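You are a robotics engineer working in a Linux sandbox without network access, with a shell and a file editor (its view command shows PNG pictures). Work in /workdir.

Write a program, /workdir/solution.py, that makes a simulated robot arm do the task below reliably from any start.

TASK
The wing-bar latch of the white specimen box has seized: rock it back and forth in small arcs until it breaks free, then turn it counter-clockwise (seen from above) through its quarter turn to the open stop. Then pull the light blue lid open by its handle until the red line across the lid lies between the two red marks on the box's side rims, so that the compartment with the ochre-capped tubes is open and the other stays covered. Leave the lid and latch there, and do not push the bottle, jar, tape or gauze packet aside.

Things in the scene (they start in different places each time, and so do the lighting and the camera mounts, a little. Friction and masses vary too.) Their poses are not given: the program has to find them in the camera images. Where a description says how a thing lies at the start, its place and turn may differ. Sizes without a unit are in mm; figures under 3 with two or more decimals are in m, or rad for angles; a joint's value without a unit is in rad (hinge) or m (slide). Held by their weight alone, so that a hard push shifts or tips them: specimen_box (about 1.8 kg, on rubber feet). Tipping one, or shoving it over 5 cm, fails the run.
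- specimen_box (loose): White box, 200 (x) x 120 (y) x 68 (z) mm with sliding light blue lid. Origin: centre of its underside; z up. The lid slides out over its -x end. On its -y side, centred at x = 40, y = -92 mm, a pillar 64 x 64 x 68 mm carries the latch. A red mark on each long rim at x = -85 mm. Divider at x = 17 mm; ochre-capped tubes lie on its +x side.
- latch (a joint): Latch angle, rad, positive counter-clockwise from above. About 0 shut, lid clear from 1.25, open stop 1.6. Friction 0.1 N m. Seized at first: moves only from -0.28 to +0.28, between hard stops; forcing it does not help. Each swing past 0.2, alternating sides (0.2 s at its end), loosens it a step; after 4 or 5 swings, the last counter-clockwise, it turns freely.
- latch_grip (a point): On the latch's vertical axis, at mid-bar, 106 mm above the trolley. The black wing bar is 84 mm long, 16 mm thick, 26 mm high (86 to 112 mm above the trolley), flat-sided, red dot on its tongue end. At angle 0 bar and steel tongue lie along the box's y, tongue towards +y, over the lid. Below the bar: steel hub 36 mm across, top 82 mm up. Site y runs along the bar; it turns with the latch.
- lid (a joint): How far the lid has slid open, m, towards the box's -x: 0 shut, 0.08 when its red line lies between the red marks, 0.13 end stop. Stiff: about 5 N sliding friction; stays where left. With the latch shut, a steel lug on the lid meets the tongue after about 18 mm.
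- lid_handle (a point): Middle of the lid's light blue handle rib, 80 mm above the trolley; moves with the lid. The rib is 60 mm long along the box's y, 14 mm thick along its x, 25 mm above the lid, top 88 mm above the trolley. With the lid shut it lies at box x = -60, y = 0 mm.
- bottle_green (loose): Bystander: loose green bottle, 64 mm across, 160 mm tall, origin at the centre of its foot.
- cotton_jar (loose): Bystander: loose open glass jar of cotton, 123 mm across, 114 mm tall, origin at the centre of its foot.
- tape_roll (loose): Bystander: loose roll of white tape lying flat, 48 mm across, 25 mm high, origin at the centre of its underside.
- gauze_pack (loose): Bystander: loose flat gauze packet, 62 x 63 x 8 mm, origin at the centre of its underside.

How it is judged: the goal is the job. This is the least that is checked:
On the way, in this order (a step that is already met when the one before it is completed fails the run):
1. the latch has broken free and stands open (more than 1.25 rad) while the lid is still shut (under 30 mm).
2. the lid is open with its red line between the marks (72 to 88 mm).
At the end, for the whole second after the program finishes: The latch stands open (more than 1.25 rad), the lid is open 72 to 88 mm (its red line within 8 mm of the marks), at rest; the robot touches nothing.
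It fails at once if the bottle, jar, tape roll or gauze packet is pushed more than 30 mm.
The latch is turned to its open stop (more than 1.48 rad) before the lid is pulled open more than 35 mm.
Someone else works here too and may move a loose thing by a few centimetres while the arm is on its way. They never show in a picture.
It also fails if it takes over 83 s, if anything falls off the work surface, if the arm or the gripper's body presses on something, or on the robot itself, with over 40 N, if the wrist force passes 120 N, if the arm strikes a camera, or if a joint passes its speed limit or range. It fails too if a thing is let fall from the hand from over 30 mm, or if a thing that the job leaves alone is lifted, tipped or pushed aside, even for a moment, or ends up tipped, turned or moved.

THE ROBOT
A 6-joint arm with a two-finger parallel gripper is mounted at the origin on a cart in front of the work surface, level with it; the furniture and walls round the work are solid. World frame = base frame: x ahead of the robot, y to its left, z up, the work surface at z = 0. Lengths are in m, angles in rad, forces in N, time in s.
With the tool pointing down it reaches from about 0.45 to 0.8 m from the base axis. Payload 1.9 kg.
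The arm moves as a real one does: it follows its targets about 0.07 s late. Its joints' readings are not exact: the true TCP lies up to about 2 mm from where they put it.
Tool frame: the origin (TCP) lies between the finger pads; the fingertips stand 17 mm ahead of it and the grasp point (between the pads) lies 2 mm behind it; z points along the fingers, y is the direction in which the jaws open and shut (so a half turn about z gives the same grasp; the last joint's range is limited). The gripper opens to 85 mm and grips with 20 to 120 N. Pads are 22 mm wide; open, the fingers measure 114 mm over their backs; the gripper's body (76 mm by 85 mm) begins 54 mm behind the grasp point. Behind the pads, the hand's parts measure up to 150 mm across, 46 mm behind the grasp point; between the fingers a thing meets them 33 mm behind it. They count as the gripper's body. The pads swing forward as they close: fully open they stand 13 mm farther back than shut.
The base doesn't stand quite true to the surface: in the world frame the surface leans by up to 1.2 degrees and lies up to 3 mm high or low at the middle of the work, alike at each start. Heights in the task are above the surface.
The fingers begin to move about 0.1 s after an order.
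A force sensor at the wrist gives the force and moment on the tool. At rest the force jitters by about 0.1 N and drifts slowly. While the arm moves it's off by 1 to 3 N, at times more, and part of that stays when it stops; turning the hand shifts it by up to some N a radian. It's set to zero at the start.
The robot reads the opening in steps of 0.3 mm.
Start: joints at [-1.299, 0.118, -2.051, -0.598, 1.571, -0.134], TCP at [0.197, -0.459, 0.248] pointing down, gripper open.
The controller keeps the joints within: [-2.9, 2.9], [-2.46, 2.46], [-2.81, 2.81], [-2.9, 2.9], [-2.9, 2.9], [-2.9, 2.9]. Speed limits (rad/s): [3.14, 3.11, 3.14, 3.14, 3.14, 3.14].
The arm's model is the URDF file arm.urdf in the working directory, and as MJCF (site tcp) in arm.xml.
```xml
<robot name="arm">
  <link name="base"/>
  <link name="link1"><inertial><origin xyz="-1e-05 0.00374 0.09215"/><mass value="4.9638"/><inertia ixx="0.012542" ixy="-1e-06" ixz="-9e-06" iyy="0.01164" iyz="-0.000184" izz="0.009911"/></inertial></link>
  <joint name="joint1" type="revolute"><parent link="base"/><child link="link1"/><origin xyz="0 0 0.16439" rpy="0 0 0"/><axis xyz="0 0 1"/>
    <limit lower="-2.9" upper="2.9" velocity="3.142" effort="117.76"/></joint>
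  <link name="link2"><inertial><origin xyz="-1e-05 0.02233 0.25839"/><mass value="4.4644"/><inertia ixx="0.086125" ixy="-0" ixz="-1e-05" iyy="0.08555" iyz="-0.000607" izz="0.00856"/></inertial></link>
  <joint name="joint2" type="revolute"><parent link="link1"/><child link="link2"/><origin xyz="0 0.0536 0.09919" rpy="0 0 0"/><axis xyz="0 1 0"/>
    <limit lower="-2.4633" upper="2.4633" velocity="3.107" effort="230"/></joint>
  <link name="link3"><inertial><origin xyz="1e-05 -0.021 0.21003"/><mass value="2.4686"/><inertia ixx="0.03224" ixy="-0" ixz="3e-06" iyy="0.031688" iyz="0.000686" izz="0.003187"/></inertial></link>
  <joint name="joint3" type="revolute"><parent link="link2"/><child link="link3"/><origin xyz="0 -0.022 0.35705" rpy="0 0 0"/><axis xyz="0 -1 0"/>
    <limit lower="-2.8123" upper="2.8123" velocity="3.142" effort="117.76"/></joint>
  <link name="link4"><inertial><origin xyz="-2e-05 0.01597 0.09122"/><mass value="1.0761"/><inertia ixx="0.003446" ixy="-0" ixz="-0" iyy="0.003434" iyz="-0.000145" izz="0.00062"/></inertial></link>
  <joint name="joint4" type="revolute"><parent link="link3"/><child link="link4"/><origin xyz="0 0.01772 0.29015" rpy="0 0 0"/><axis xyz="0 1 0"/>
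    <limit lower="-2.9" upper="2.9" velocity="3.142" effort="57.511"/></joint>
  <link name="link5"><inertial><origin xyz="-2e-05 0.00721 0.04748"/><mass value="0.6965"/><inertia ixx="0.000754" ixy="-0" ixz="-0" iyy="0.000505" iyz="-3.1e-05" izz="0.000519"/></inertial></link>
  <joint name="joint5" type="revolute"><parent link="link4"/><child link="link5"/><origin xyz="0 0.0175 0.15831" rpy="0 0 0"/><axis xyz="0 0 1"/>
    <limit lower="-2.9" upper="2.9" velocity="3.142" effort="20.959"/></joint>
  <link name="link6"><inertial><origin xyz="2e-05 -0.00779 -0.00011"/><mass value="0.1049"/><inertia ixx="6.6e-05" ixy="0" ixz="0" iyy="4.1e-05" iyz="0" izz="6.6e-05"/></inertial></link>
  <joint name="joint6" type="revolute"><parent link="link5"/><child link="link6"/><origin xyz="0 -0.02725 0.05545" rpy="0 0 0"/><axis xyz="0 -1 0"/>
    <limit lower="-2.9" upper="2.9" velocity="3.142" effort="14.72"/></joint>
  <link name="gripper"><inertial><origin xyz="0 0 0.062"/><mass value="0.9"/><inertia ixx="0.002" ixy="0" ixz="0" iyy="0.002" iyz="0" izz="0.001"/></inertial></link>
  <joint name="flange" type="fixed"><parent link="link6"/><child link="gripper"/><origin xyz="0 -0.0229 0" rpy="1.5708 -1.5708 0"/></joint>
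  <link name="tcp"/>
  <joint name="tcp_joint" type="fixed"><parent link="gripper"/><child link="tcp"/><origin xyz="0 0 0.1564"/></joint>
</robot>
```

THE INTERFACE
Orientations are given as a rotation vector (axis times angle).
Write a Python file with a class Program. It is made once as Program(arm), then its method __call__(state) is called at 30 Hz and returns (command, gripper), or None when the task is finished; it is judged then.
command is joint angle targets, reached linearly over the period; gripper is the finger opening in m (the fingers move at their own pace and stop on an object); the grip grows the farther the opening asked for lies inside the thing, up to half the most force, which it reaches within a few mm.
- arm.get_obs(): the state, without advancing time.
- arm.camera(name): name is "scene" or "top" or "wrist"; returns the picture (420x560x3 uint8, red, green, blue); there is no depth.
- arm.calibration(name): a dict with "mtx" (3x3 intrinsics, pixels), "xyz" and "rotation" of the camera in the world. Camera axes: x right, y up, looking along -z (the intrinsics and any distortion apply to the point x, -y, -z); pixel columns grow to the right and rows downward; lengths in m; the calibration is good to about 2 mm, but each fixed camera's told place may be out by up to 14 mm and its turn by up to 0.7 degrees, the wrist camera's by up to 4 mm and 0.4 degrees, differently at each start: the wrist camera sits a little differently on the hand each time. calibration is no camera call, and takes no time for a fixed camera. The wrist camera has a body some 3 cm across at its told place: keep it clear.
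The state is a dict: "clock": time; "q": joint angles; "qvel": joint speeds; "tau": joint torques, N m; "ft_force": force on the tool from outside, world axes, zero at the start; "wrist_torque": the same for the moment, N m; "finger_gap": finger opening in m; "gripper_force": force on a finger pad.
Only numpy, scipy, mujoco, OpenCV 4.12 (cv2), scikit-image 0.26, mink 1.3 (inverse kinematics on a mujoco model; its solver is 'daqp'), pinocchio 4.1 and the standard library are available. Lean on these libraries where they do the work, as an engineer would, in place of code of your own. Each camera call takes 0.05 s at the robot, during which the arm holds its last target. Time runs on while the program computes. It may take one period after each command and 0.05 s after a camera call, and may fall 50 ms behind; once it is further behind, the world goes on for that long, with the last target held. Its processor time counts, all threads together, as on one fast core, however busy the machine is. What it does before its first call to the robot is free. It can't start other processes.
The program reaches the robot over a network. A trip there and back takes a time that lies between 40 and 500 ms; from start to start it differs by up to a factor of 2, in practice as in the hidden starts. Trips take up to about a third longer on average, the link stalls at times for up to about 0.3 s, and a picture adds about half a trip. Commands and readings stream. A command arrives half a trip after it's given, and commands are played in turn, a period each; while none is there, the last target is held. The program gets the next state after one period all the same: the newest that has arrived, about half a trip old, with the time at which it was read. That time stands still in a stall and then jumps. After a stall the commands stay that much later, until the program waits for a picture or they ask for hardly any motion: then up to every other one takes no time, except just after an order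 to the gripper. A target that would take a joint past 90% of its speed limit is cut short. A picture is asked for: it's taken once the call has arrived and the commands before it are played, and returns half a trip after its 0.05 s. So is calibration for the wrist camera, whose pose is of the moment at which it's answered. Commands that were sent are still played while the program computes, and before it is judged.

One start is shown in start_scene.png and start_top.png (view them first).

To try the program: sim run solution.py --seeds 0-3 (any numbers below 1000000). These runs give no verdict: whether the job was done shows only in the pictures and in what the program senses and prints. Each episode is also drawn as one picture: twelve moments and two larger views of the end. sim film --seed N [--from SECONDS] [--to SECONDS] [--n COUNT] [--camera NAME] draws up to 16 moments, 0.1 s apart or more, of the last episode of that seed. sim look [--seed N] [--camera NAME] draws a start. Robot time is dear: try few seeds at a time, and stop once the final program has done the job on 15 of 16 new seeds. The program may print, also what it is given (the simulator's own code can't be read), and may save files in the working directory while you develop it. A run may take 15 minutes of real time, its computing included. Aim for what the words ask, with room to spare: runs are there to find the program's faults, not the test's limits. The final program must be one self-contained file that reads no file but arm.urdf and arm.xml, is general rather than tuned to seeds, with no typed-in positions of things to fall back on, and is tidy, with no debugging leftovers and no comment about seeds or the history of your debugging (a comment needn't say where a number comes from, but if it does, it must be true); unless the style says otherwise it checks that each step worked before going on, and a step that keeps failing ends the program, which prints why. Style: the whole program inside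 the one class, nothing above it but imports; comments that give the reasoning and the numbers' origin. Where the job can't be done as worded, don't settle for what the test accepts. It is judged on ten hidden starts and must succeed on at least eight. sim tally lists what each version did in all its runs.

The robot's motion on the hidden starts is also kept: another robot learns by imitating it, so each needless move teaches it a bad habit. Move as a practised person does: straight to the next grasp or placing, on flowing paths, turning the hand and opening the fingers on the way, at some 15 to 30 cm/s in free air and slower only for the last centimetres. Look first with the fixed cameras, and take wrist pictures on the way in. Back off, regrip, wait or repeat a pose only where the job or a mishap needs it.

View /workdir/start_scene.png

View /workdir/start_top.png

```bash
cd /workdir; ls -la; cat arm.xml; sim --help; nproc
```

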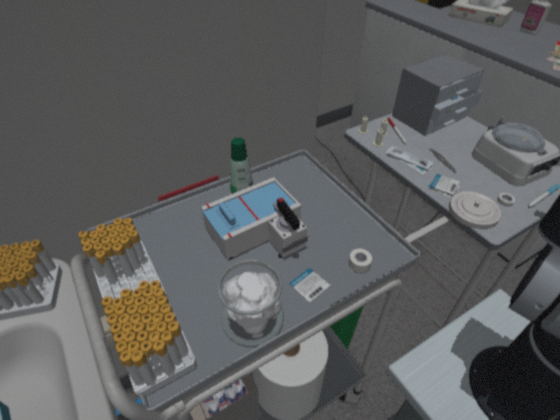

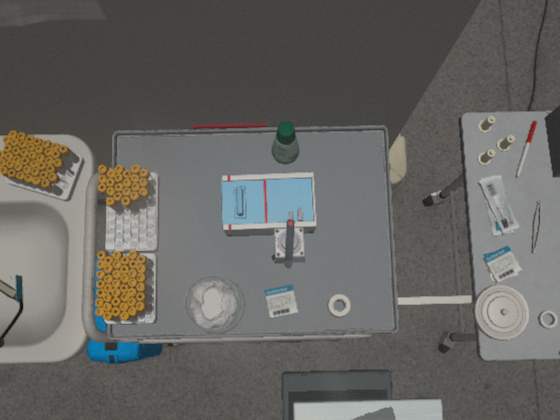

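```text
total 712
drwxr-xr-x  3 agent agent   4096 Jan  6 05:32 .
drwxr-xr-x 23 root  root    4096 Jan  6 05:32 ..
-rw-r--r--  1 agent agent   3038 Jan  1  1970 arm.urdf
-rw-r--r--  1 agent agent   2075 Jan  1  1970 arm.xml
drwxr-xr-x  2 agent agent   4096 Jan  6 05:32 pics
-rw-r--r--  1 agent agent 359396 Jan  1  1970 start_scene.png
-rw-r--r--  1 agent agent 345920 Jan  1  1970 start_top.png
<mujoco model="arm">
  <compiler angle="radian" eulerseq="XYZ"/>
  <worldbody>
    <body name="link1" pos="0 0 0.16439" euler="0 0 0">
      <joint name="joint1" axis="0 0 1" range="-2.9 2.9" armature="2.7"/>
      <inertial pos="-1e-05 0.00374 0.09215" mass="4.9638" fullinertia="0.012542 0.01164 0.009911 -1e-06 -9e-06 -0.000184"/>
      <body name="link2" pos="0 0.0536 0.09919" euler="0 0 0">
        <joint name="joint2" axis="0 1 0" range="-2.4633 2.4633" armature="7.08"/>
        <inertial pos="-1e-05 0.02233 0.25839" mass="4.4644" fullinertia="0.086125 0.08555 0.00856 -0 -1e-05 -0.000607"/>
        <body name="link3" pos="0 -0.022 0.35705" euler="0 0 0">
          <joint name="joint3" axis="0 -1 0" range="-2.8123 2.8123" armature="2.45"/>
          <inertial pos="1e-05 -0.021 0.21003" mass="2.4686" fullinertia="0.03224 0.031688 0.003187 -0 3e-06 0.000686"/>
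          <body name="link4" pos="0 0.01772 0.29015" euler="0 0 0">
            <joint name="joint4" axis="0 1 0" range="-2.9 2.9" armature="0.511"/>
            <inertial pos="-2e-05 0.01597 0.09122" mass="1.0761" fullinertia="0.003446 0.003434 0.00062 -0 -0 -0.000145"/>
            <body name="link5" pos="0 0.0175 0.15831" euler="0 0 0">
              <joint name="joint5" axis="0 0 1" range="-2.9 2.9" armature="0.273"/>
              <inertial pos="-2e-05 0.00721 0.04748" mass="0.6965" fullinertia="0.000754 0.000505 0.000519 -0 -0 -3.1e-05"/>
              <body name="link6" pos="0 -0.02725 0.05545" euler="0 0 0">
                <joint name="joint6" axis="0 -1 0" range="-2.9 2.9" armature="0.228"/>
                <inertial pos="2e-05 -0.00779 -0.00011" mass="0.1049" fullinertia="6.6e-05 4.1e-05 6.6e-05 0 0 0"/>
                <body name="gripper" pos="0 -0.0229 0" euler="1.5708 -1.5708 0">
                  <inertial pos="0 0 0.062" mass="0.9" diaginertia="0.002 0.002 0.001"/>
                  <site name="tcp" pos="0 0 0.1564"/>
                </body>
              </body>
            </body>
          </body>
        </body>
      </body>
    </body>
  </worldbody>
</mujoco>usage: sim [-h] {run,look,film,tally} ...

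positional arguments:
  {run,look,film,tally}

options:
  -h, --help            show this help message and exit
4
```

```bash
cd /workdir; sim run --help; sim look --help; sim film --help; ls pics; mkdir -p d
cat > probe.py <<'E'
import numpy as np, cv2, pickle, time
class Program:
    def __init__(s, arm):
        s.arm=arm
    def __call__(s, st):
        a=s.arm; out={}
        print(st)
        for n in ("top","scene","wrist"):
            t=a.get_obs()['clock']
            out[n]=(a.camera(n),a.calibration(n)); print(n,out[n][1],t,a.get_obs()['clock'])
        out['st']=st
        pickle.dump(out,open('d/p%d.pkl'%(time.time()*1000%1e9),'wb'))
        return None
E
sim run probe.py --seeds 0-3; ls d pics
```

```text
usage: sim run [-h] [--seeds SEEDS] [--film] program

positional arguments:
  program

options:
  -h, --help     show this help message and exit
  --seeds SEEDS
  --film
usage: sim look [-h] [--seed SEED] [--camera CAMERA]

options:
  -h, --help       show this help message and exit
  --seed SEED
  --camera CAMERA
usage: sim film [-h] [--seed SEED] [--from START] [--to STOP] [--n N]
                [--camera CAMERA]

options:
  -h, --help       show this help message and exit
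  --seed SEED
  --from START
  --to STOP
  --n N
  --camera CAMERA
seed 0: ran (2.45 s)
  peaks (forces smoothed over 0.04 s; joint_speed as a share of its limit): {'wrist_N': 0.02, 'joint_speed': 0.0}
  printed:
    {'clock': 0.0, 'q': array([-1.29901233,  0.1182037 , -2.05138358, -0.59755939,  1.57079693,
           -0.1340066 ]), 'qvel': array([ 0.00176855, -0.001     , -0.00323581, -0.0012073 , -0.00251734,
           -0.00036352]), 'tau': array([ 2.43094568e-01, -1.85752071e+01,  1.51523550e+01, -4.40010694e+00,
            8.87852323e-03,  4.84159086e-03]), 'ft_force': array([0., 0., 0.]), 'wrist_torque': array([-6.94845687e-05, -9.77670080e-04,  5.91402799e-04]), 'gripper_force': 0.0, 'finger_gap': 0.085492}
    top {'mtx': array([[622.59065532,   0.        , 282.91991019],
           [  0.        , 622.59065532, 218.04302044],
           [  0.        ,   0.        ,   1.        ]]), 'xyz': array([0.31838862, 0.19710228, 1.38618005]), 'rotation': array([ 0.13430557, -0.13924863, -1.56928038])} 0.0 0.2417
    scene {'mtx': array([[384.57778289,   0.        , 275.41519298],
           [  0.        , 384.57778289, 204.96314693],
           [  0.        ,   0.        ,   1.        ]]), 'xyz': array([0.01449007, 0.47049646, 0.67873846]), 'rotation': array([ 0.46412316, -0.82256521, -2.02700562])} 0.2417 0.5417
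    wrist {'mtx': array([[341.62159611,   0.        , 286.66263986],
           [  0.        , 341.62159611, 208.6143318 ],
           [  0.        ,   0.        ,   1.        ]]), 'xyz': array([ 0.22954266, -0.53166268,  0.37320435]), 'rotation': array([-0.08790175,  0.4286092 , -2.70441005])} 0.5417 1.05
seed 1: ran (2.13 s)
  peaks (forces smoothed over 0.04 s; joint_speed as a share of its limit): {'wrist_N': 0.02, 'joint_speed': 0.0}
  printed:
    {'clock': 0.0, 'q': array([-1.29900926,  0.11820651, -2.05138786, -0.59756244,  1.57079779,
           -0.13399849]), 'qvel': array([-5.41317169e-04,  6.28295374e-04, -2.74315782e-03,  4.38672343e-05,
            3.91028683e-03,  2.55100315e-03]), 'tau': array([ 2.45716040e-01, -1.85910591e+01,  1.51583381e+01, -4.39831168e+00,
            2.22369576e-02,  1.12634786e-02]), 'ft_force': array([0., 0., 0.]), 'wrist_torque': array([0.01133175, 0.00755407, 0.00426993]), 'gripper_force': 0.0, 'finger_gap': 0.085492}
    top {'mtx': array([[622.59065532,   0.        , 282.91991019],
           [  0.        , 622.59065532, 218.04302044],
           [  0.        ,   0.        ,   1.        ]]), 'xyz': array([0.30812585, 0.18941954, 1.37549   ]), 'rotation': array([ 0.11748869, -0.11922708, -1.58633861])} 0.0 0.1667
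    scene {'mtx': array([[384.57778289,   0.        , 275.41519298],
           [  0.        , 384.57778289, 204.96314693],
           [  0.        ,   0.        ,   1.        ]]), 'xyz': array([0.034053  , 0.49121234, 0.67345914]), 'rotation': array([ 0.4754524 , -0.81831469, -1.96299996])} 0.1667 0.4167
    wrist {'mtx': array([[341.62159611,   0.        , 286.66263986],
           [  0.        , 341.62159611, 208.6143318 ],
           [  0.        ,   0.        ,   1.        ]]), 'xyz': array([ 0.22954289, -0.53166266,  0.37320478]), 'rotation': array([-0.08790184,  0.42860888, -2.70441006])} 0.4167 0.7667
seed 2: ran (2.51 s)
  peaks (forces smoothed over 0.04 s; joint_speed as a share of its limit): {'wrist_N': 0.02, 'joint_speed': 0.0}
  printed:
    {'clock': 0.0, 'q': array([-1.29900513,  0.11820662, -2.05138588, -0.59755968,  1.57079446,
           -0.13399603]), 'qvel': array([-0.00095786, -0.00145719,  0.00223332,  0.00138806,  0.00229178,
           -0.00281962]), 'tau': array([ 2.43137996e-01, -1.86017150e+01,  1.51518826e+01, -4.40034793e+00,
            9.97542990e-03, -8.70176201e-03]), 'ft_force': array([0., 0., 0.]), 'wrist_torque': array([-0.00017396,  0.00164626,  0.00124143]), 'gripper_force': 0.0, 'finger_gap': 0.085492}
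    top {'mtx': array([[622.59065532,   0.        , 282.91991019],
           [  0.        , 622.59065532, 218.04302044],
           [  0.        ,   0.        ,   1.        ]]), 'xyz': array([0.3019202 , 0.1781114 , 1.41339653]), 'rotation': array([ 0.14151229, -0.13179856, -1.59753464])} 0.0 0.2417
    scene {'mtx': array([[384.57778289,   0.        , 275.41519298],
           [  0.        , 384.57778289, 204.96314693],
           [  0.        ,   0.        ,   1.        ]]), 'xyz': array([0.00727103, 0.47664311, 0.67948921]), 'rotation': array([ 0.46026326, -0.81621359, -1.98154611])} 0.2417 0.5917
    wrist {'mtx': array([[341.62159611,   0.        , 286.66263986],
           [  0.        , 341.62159611, 208.6143318 ],
           [  0.        ,   0.        ,   1.        ]]), 'xyz': array([ 0.2295447 , -0.53166149,  0.3732045 ]), 'rotation': array([-0.08790151,  0.42860826, -2.70441024])} 0.5917 1.1167
seed 3: ran (2.53 s)
  peaks (forces smoothed over 0.04 s; joint_speed as a share of its limit): {'wrist_N': 0.02, 'joint_speed': 0.0}
  printed:
    {'clock': 0.0, 'q': array([-1.29900811,  0.11820606, -2.05138895, -0.59756003,  1.57080192,
           -0.13400011]), 'qvel': array([-0.00150795,  0.0017084 ,  0.00047475,  0.00205297, -0.00039205,
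           -0.00203521]), 'tau': array([ 2.33020183e-01, -1.86196180e+01,  1.51491591e+01, -4.38678563e+00,
            1.56799426e-02, -1.72746915e-03]), 'ft_force': array([0., 0., 0.]), 'wrist_torque': array([-0.00892086,  0.00139725,  0.0068006 ]), 'gripper_force': 0.0, 'finger_gap': 0.085492}
    top {'mtx': array([[622.59065532,   0.        , 282.91991019],
           [  0.        , 622.59065532, 218.04302044],
           [  0.        ,   0.        ,   1.        ]]), 'xyz': array([0.31614726, 0.17817565, 1.40643367]), 'rotation': array([ 0.12224382, -0.12505832, -1.57918413])} 0.0 0.2417
    scene {'mtx': array([[384.57778289,   0.        , 275.41519298],
           [  0.        , 384.57778289, 204.96314693],
           [  0.        ,   0.        ,   1.        ]]), 'xyz': array([0.01949104, 0.49013129, 0.68415331]), 'rotation': array([ 0.45126807, -0.82008177, -1.93634249])} 0.2417 0.5917
    wrist {'mtx': array([[341.62159611,   0.        , 286.66263986],
           [  0.        , 341.62159611, 208.6143318 ],
           [  0.        ,   0.        ,   1.        ]]), 'xyz': array([ 0.22954339, -0.53166239,  0.37320485]), 'rotation': array([-0.08790161,  0.4286086 , -2.70441018])} 0.5917 1.125
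4 run
d:
p213600055.pkl
p213600259.pkl
p213600547.pkl
p213600592.pkl

pics:
```

```bash
cd /workdir; sim run probe.py --seeds 4-11 | grep seed; ls d pics; cat > mont.py <<'E'
import pickle,glob,cv2,numpy as np
fs=sorted(glob.glob('d/p*.pkl'))
D=[pickle.load(open(f,'rb')) for f in fs]
for n in('top','scene'):
    ims=[d[n][0][:,:,::-1] for d in D]
    cv2.imwrite(f'm_{n}.png',np.vstack([np.hstack(ims[i:i+3]) for i in range(0,12,3)]))
cv2.imwrite('m_wrist.png',D[0]['wrist'][0][:,:,::-1])
E
python3 mont.py
```

View /workdir/m_top.png

View /workdir/m_scene.png

View /workdir/m_wrist.png

```text
seed 4: ran (2.26 s)
seed 5: ran (2.44 s)
seed 6: ran (2.16 s)
seed 7: ran (2.09 s)
seed 8: ran (2.21 s)
seed 9: ran (2.48 s)
seed 10: ran (2.54 s)
seed 11: ran (2.26 s)
d:
p213600055.pkl
p213600259.pkl
p213600547.pkl
p213600592.pkl
p213614924.pkl
p213615191.pkl
p213615417.pkl
p213615566.pkl
p213621337.pkl
p213621829.pkl
p213622089.pkl
p213622297.pkl

pics:
```

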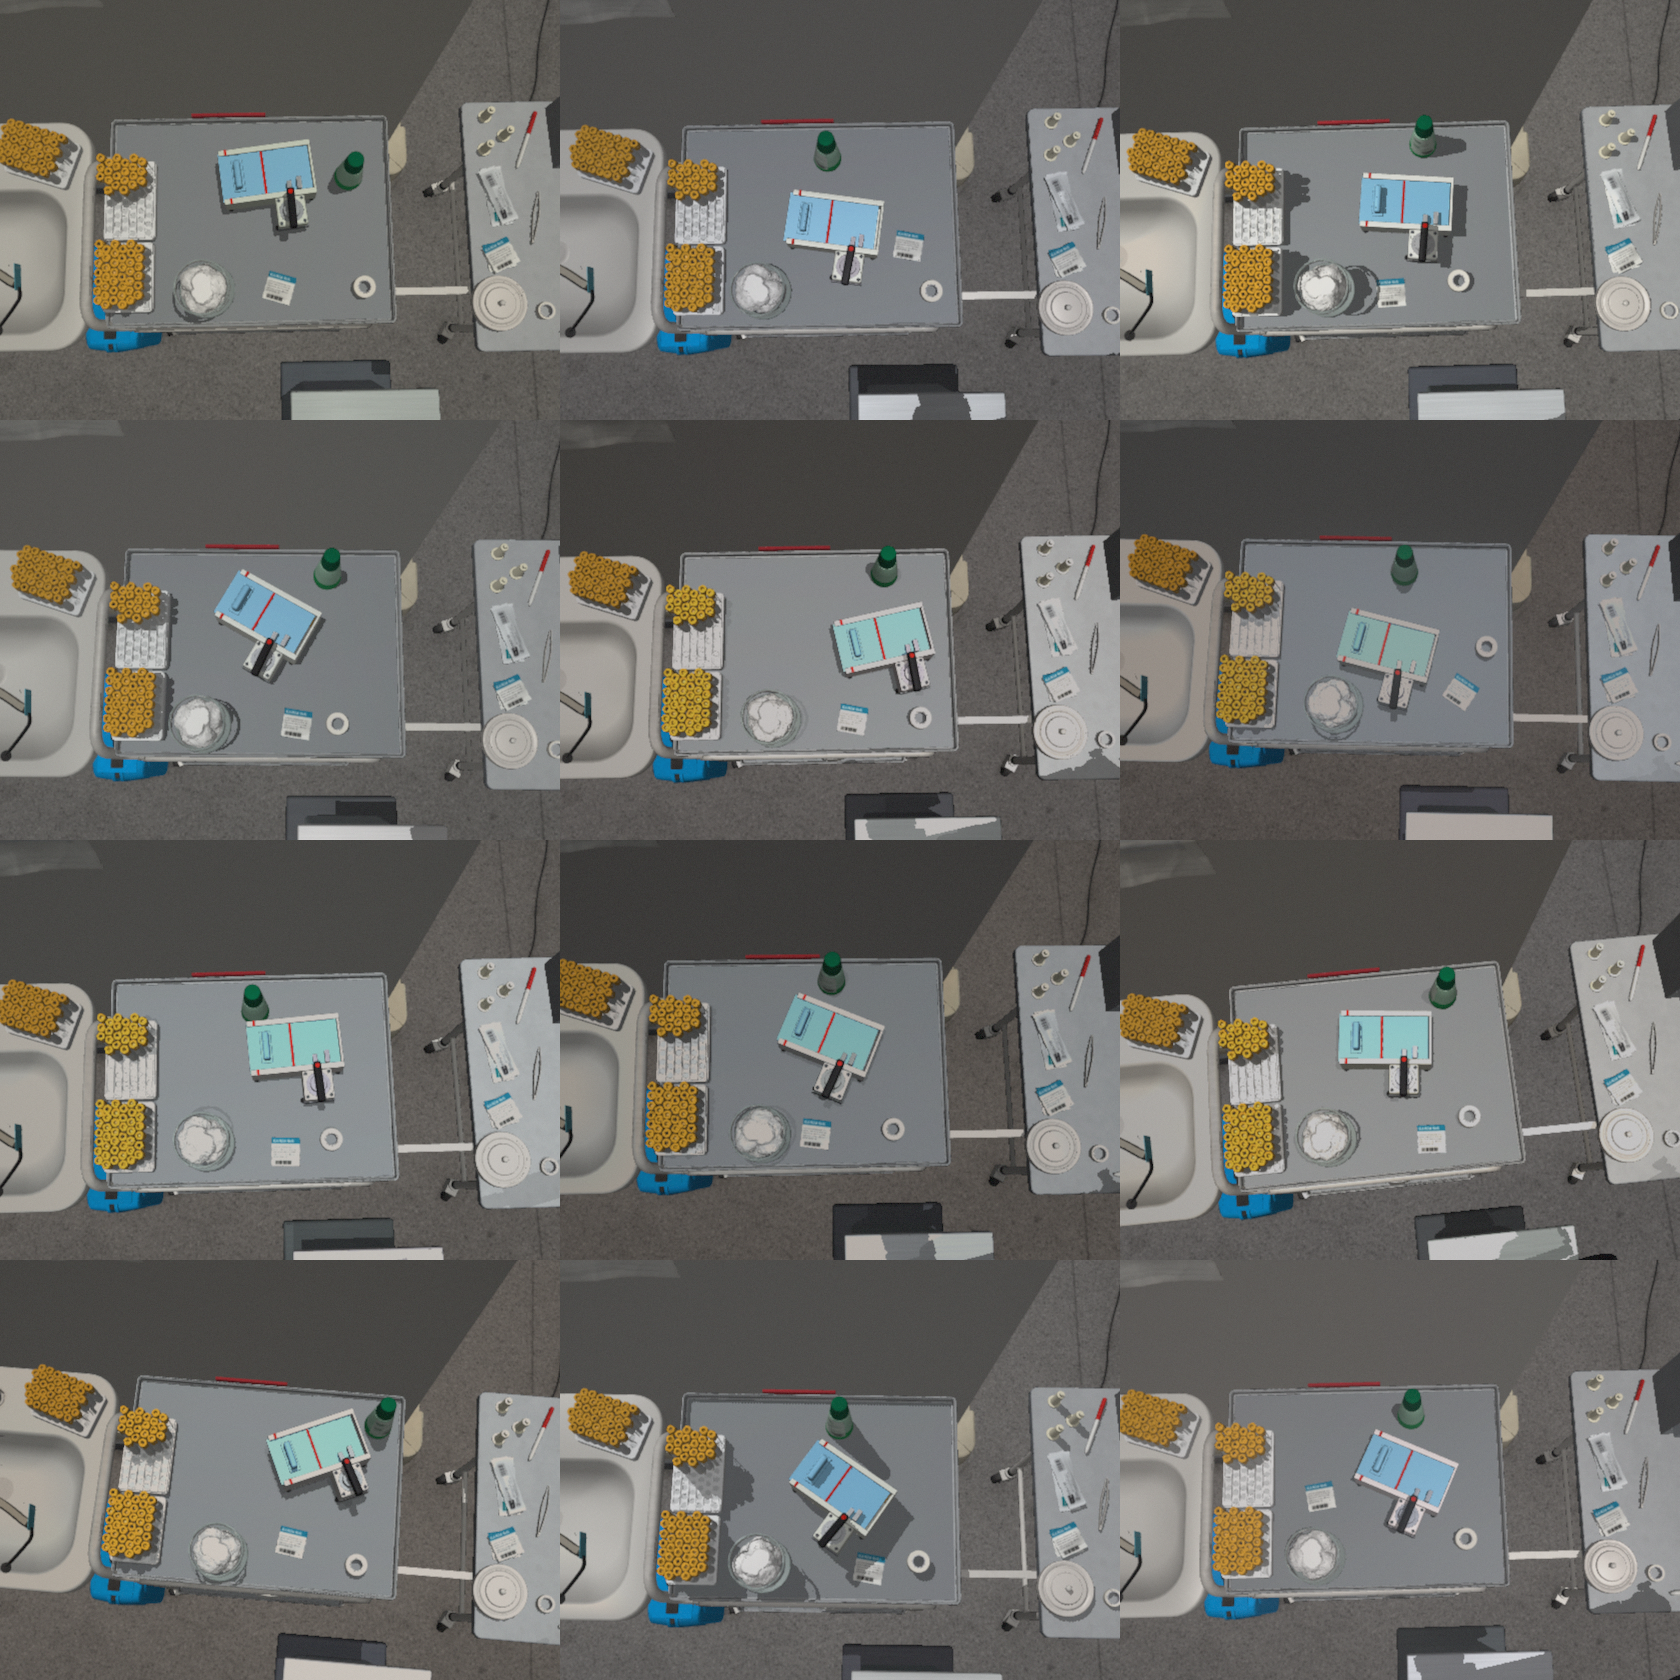

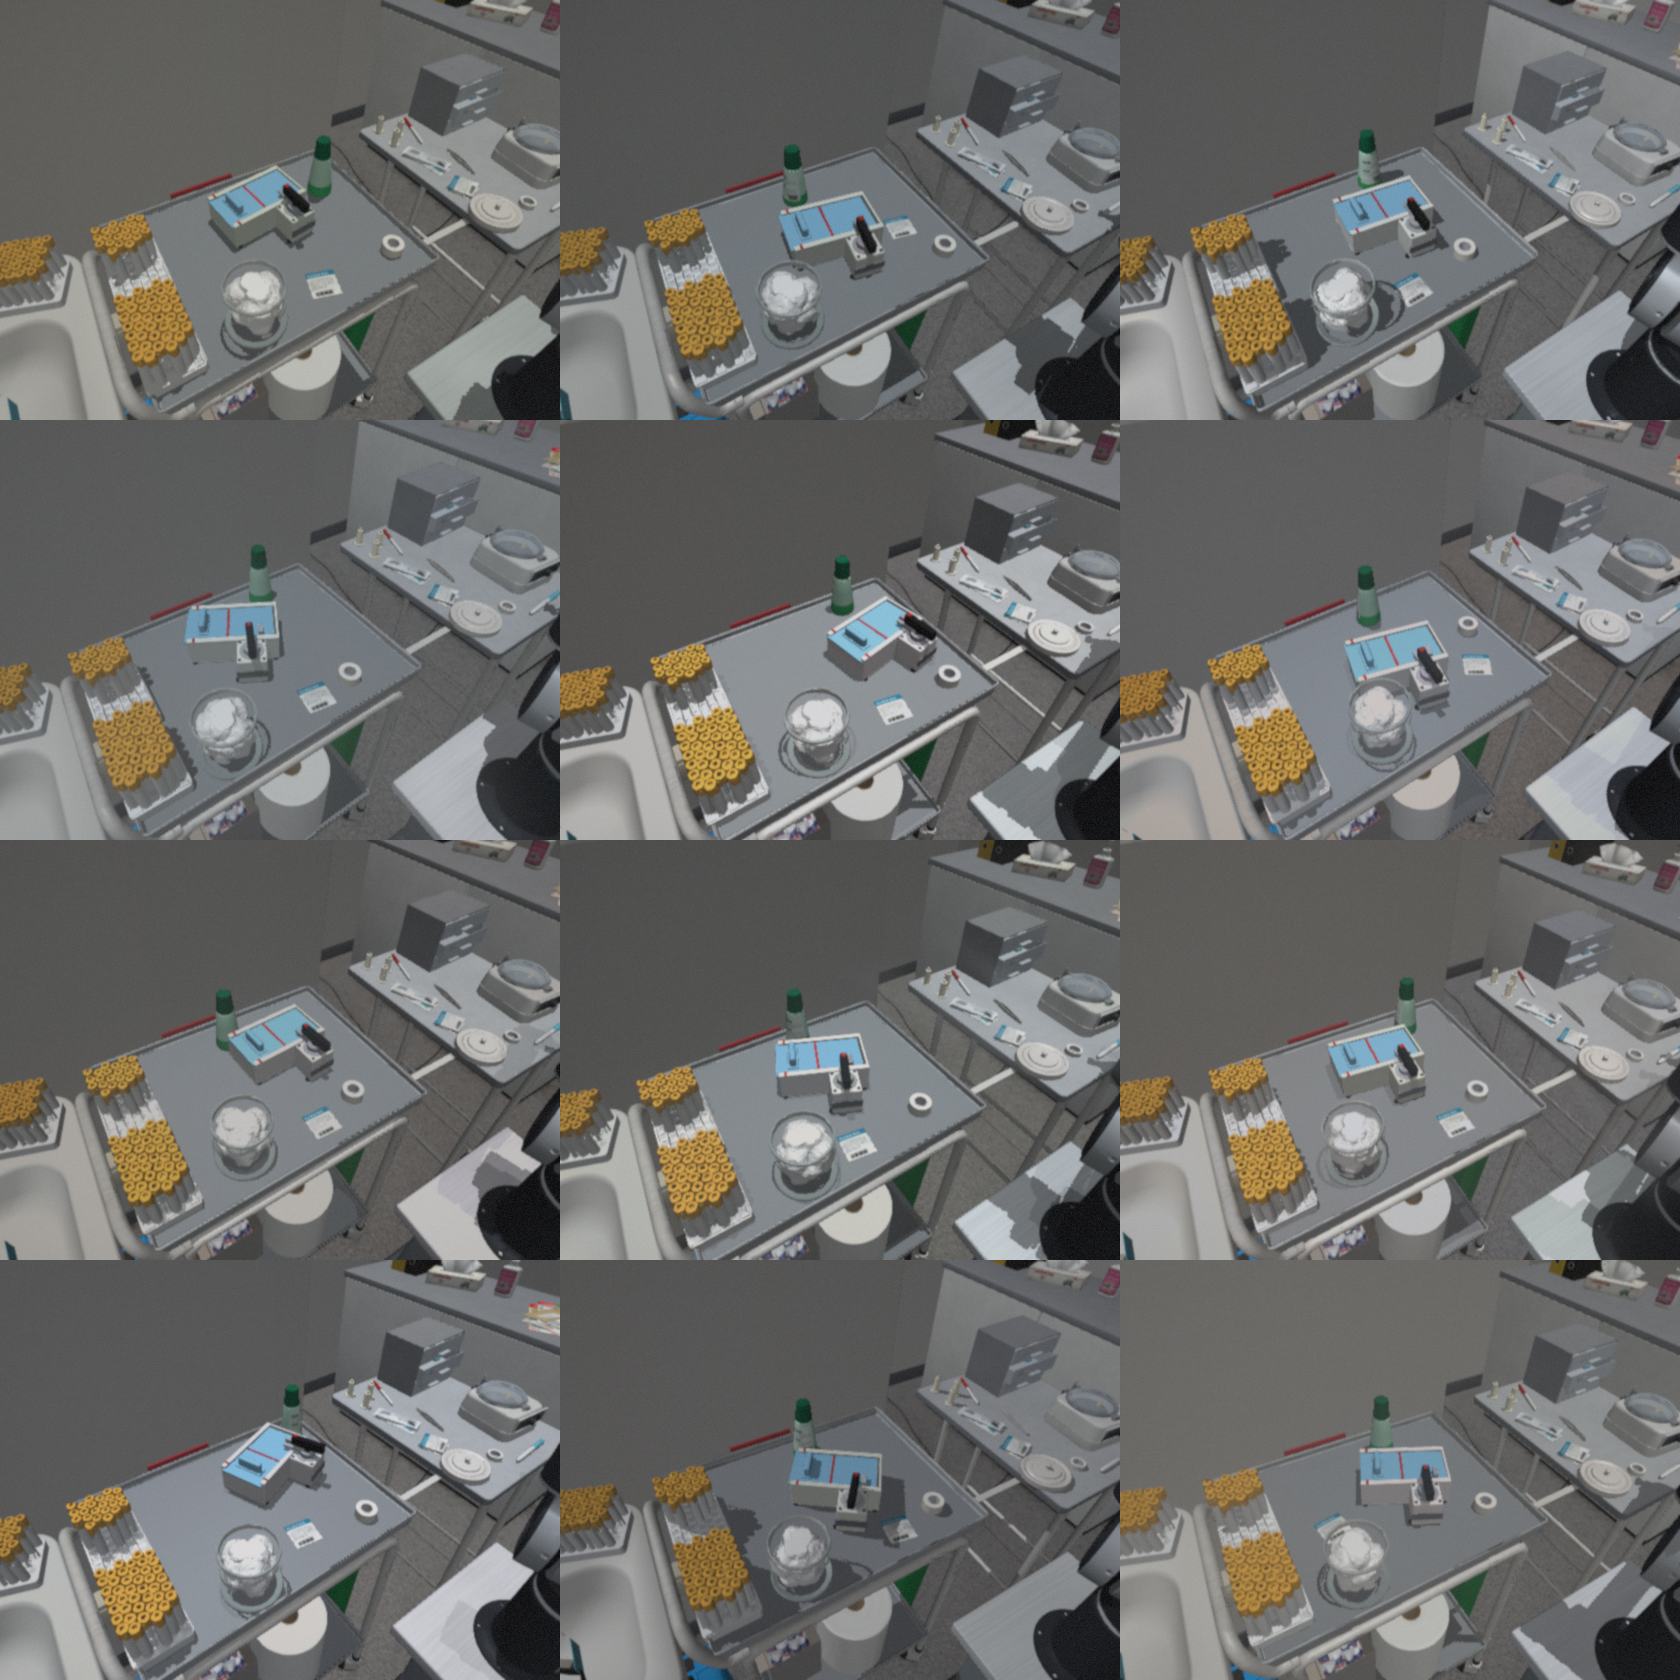

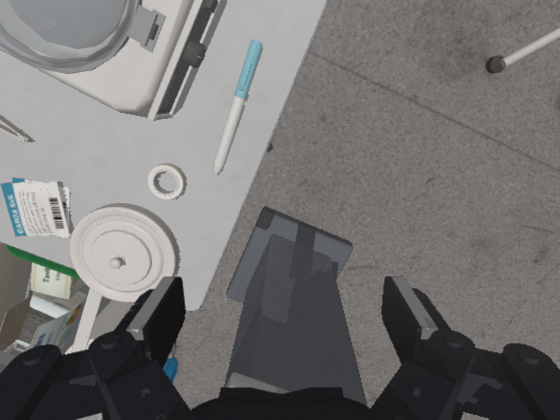

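```bash
cd /workdir; cat > g.py <<'E'
import pickle,glob,cv2,numpy as np,mujoco
from scipy.spatial.transform import Rotation as R
np.set_printoptions(precision=4,suppress=True)
fs=sorted(glob.glob('d/p*.pkl'))
D=[pickle.load(open(f,'rb')) for f in fs]
m=mujoco.MjModel.from_xml_path('arm.xml');d=mujoco.MjData(m)
for x in D[:3]:
    d.qpos[:]=x['st']['q'];mujoco.mj_kinematics(m,d)
    p=d.site_xpos[0];Rt=d.site_xmat[0].reshape(3,3);c=x['wrist'][1]
    print(p,Rt);print(Rt.T@(c['xyz']-p),Rt.T@R.from_rotvec(c['rotation']).as_matrix())
print(d.xpos)
def bp(c,uv,z):
    K=c['mtx'];r=R.from_rotvec(c['rotation']).apply([(uv[0]-K[0,2])/K[0,0],-(uv[1]-K[1,2])/K[1,1],-1]);return c['xyz']+r*(z-c['xyz'][2])/r[2]
ims=[]
for x in D:
    im=x['top'][0];h=cv2.cvtColor(im,cv2.COLOR_RGB2HSV)
    mk=((h[...,0]>75)&(h[...,0]<112)&(h[...,1]>45)&(h[...,2]>130)).astype(np.uint8);mk[:,:170]=0;mk[300:]=0
    mk=cv2.morphologyEx(mk,cv2.MORPH_CLOSE,np.ones((7,7)))
    n,l,s,c=cv2.connectedComponentsWithStats(mk);i=1+np.argmax(s[1:,4])
    print(bp(x['top'][1],c[i],.063),np.median(im[l==i],0),np.median(h[l==i],0))
    u,v=c[i].astype(int);ims.append(cv2.resize(im[v-60:v+80,u-70:u+70,::-1],None,fx=4,fy=4,interpolation=cv2.INTER_CUBIC))
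cv2.imwrite('z.png',np.vstack([np.hstack(ims[i:i+3]) for i in range(0,9,3)]))
for uv in[(112,120),(388,117),(395,320),(110,328)]:print(bp(D[0]['top'][1],uv,0))
E
python3 g.py
```

View /workdir/z.png

```text
[ 0.1973 -0.4592  0.2478] [[ 0.3947 -0.9188 -0.0003]
 [-0.9188 -0.3947  0.0012]
 [-0.0012 -0.0002 -1.    ]]
[ 0.0792 -0.001  -0.1255] [[ 0.0013  0.9514  0.308 ]
 [ 1.     -0.0013 -0.0002]
 [ 0.0002  0.308  -0.9514]]
[ 0.1973 -0.4592  0.2478] [[ 0.3947 -0.9188 -0.0003]
 [-0.9188 -0.3947  0.0012]
 [-0.0012 -0.0002 -1.    ]]
[ 0.0792 -0.001  -0.1255] [[ 0.0013  0.9514  0.308 ]
 [ 1.     -0.0013 -0.0002]
 [ 0.0002  0.308  -0.9514]]
[ 0.1973 -0.4592  0.2478] [[ 0.3947 -0.9188 -0.0003]
 [-0.9188 -0.3947  0.0012]
 [-0.0012 -0.0002 -1.    ]]
[ 0.0792 -0.001  -0.1255] [[ 0.0013  0.9514  0.308 ]
 [ 1.     -0.0013 -0.0002]
 [ 0.0002  0.308  -0.9514]]
[[ 0.      0.      0.    ]
 [ 0.      0.      0.1644]
 [ 0.0516  0.0144  0.2636]
 [ 0.0417 -0.0321  0.6181]
 [ 0.1232 -0.2582  0.4546]
 [ 0.1825 -0.406   0.4544]
 [ 0.1974 -0.4594  0.4271]
 [ 0.1974 -0.4593  0.4042]]
[0.6091 0.2237 0.063 ] [119. 167. 188.] [ 99.  94. 188.]
[0.5225 0.2012 0.063 ] [136. 182. 211.] [101.  91. 211.]
[0.5777 0.1809 0.063 ] [126. 178. 205.] [100.  98. 205.]
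[0.6091 0.2322 0.063 ] [121. 169. 195.] [100.  97. 195.]
[0.5362 0.0943 0.063 ] [147. 191. 189.] [ 89.  59. 191.]
[0.5097 0.2068 0.063 ] [135. 165. 161.] [ 86.  46. 165.]
[0.5741 0.1511 0.063 ] [141. 196. 191.] [ 87.  71. 196.]
[0.5816 0.1898 0.063 ] [122. 169. 171.] [ 91.  74. 171.]
[0.5944 0.2032 0.063 ] [144. 196. 197.] [ 91.  68. 197.]
[0.6207 0.1353 0.063 ] [150. 198. 190.] [ 85.  62. 198.]
[0.5248 0.1882 0.063 ] [115. 165. 194.] [101. 103. 194.]
[0.548  0.1573 0.063 ] [128. 173. 199.] [101.  92. 199.]
[0.7508 0.5729 0.    ]
[ 0.746  -0.0591  0.    ]
[ 0.2871 -0.0542  0.    ]
[0.2815 0.5668 0.    ]
```

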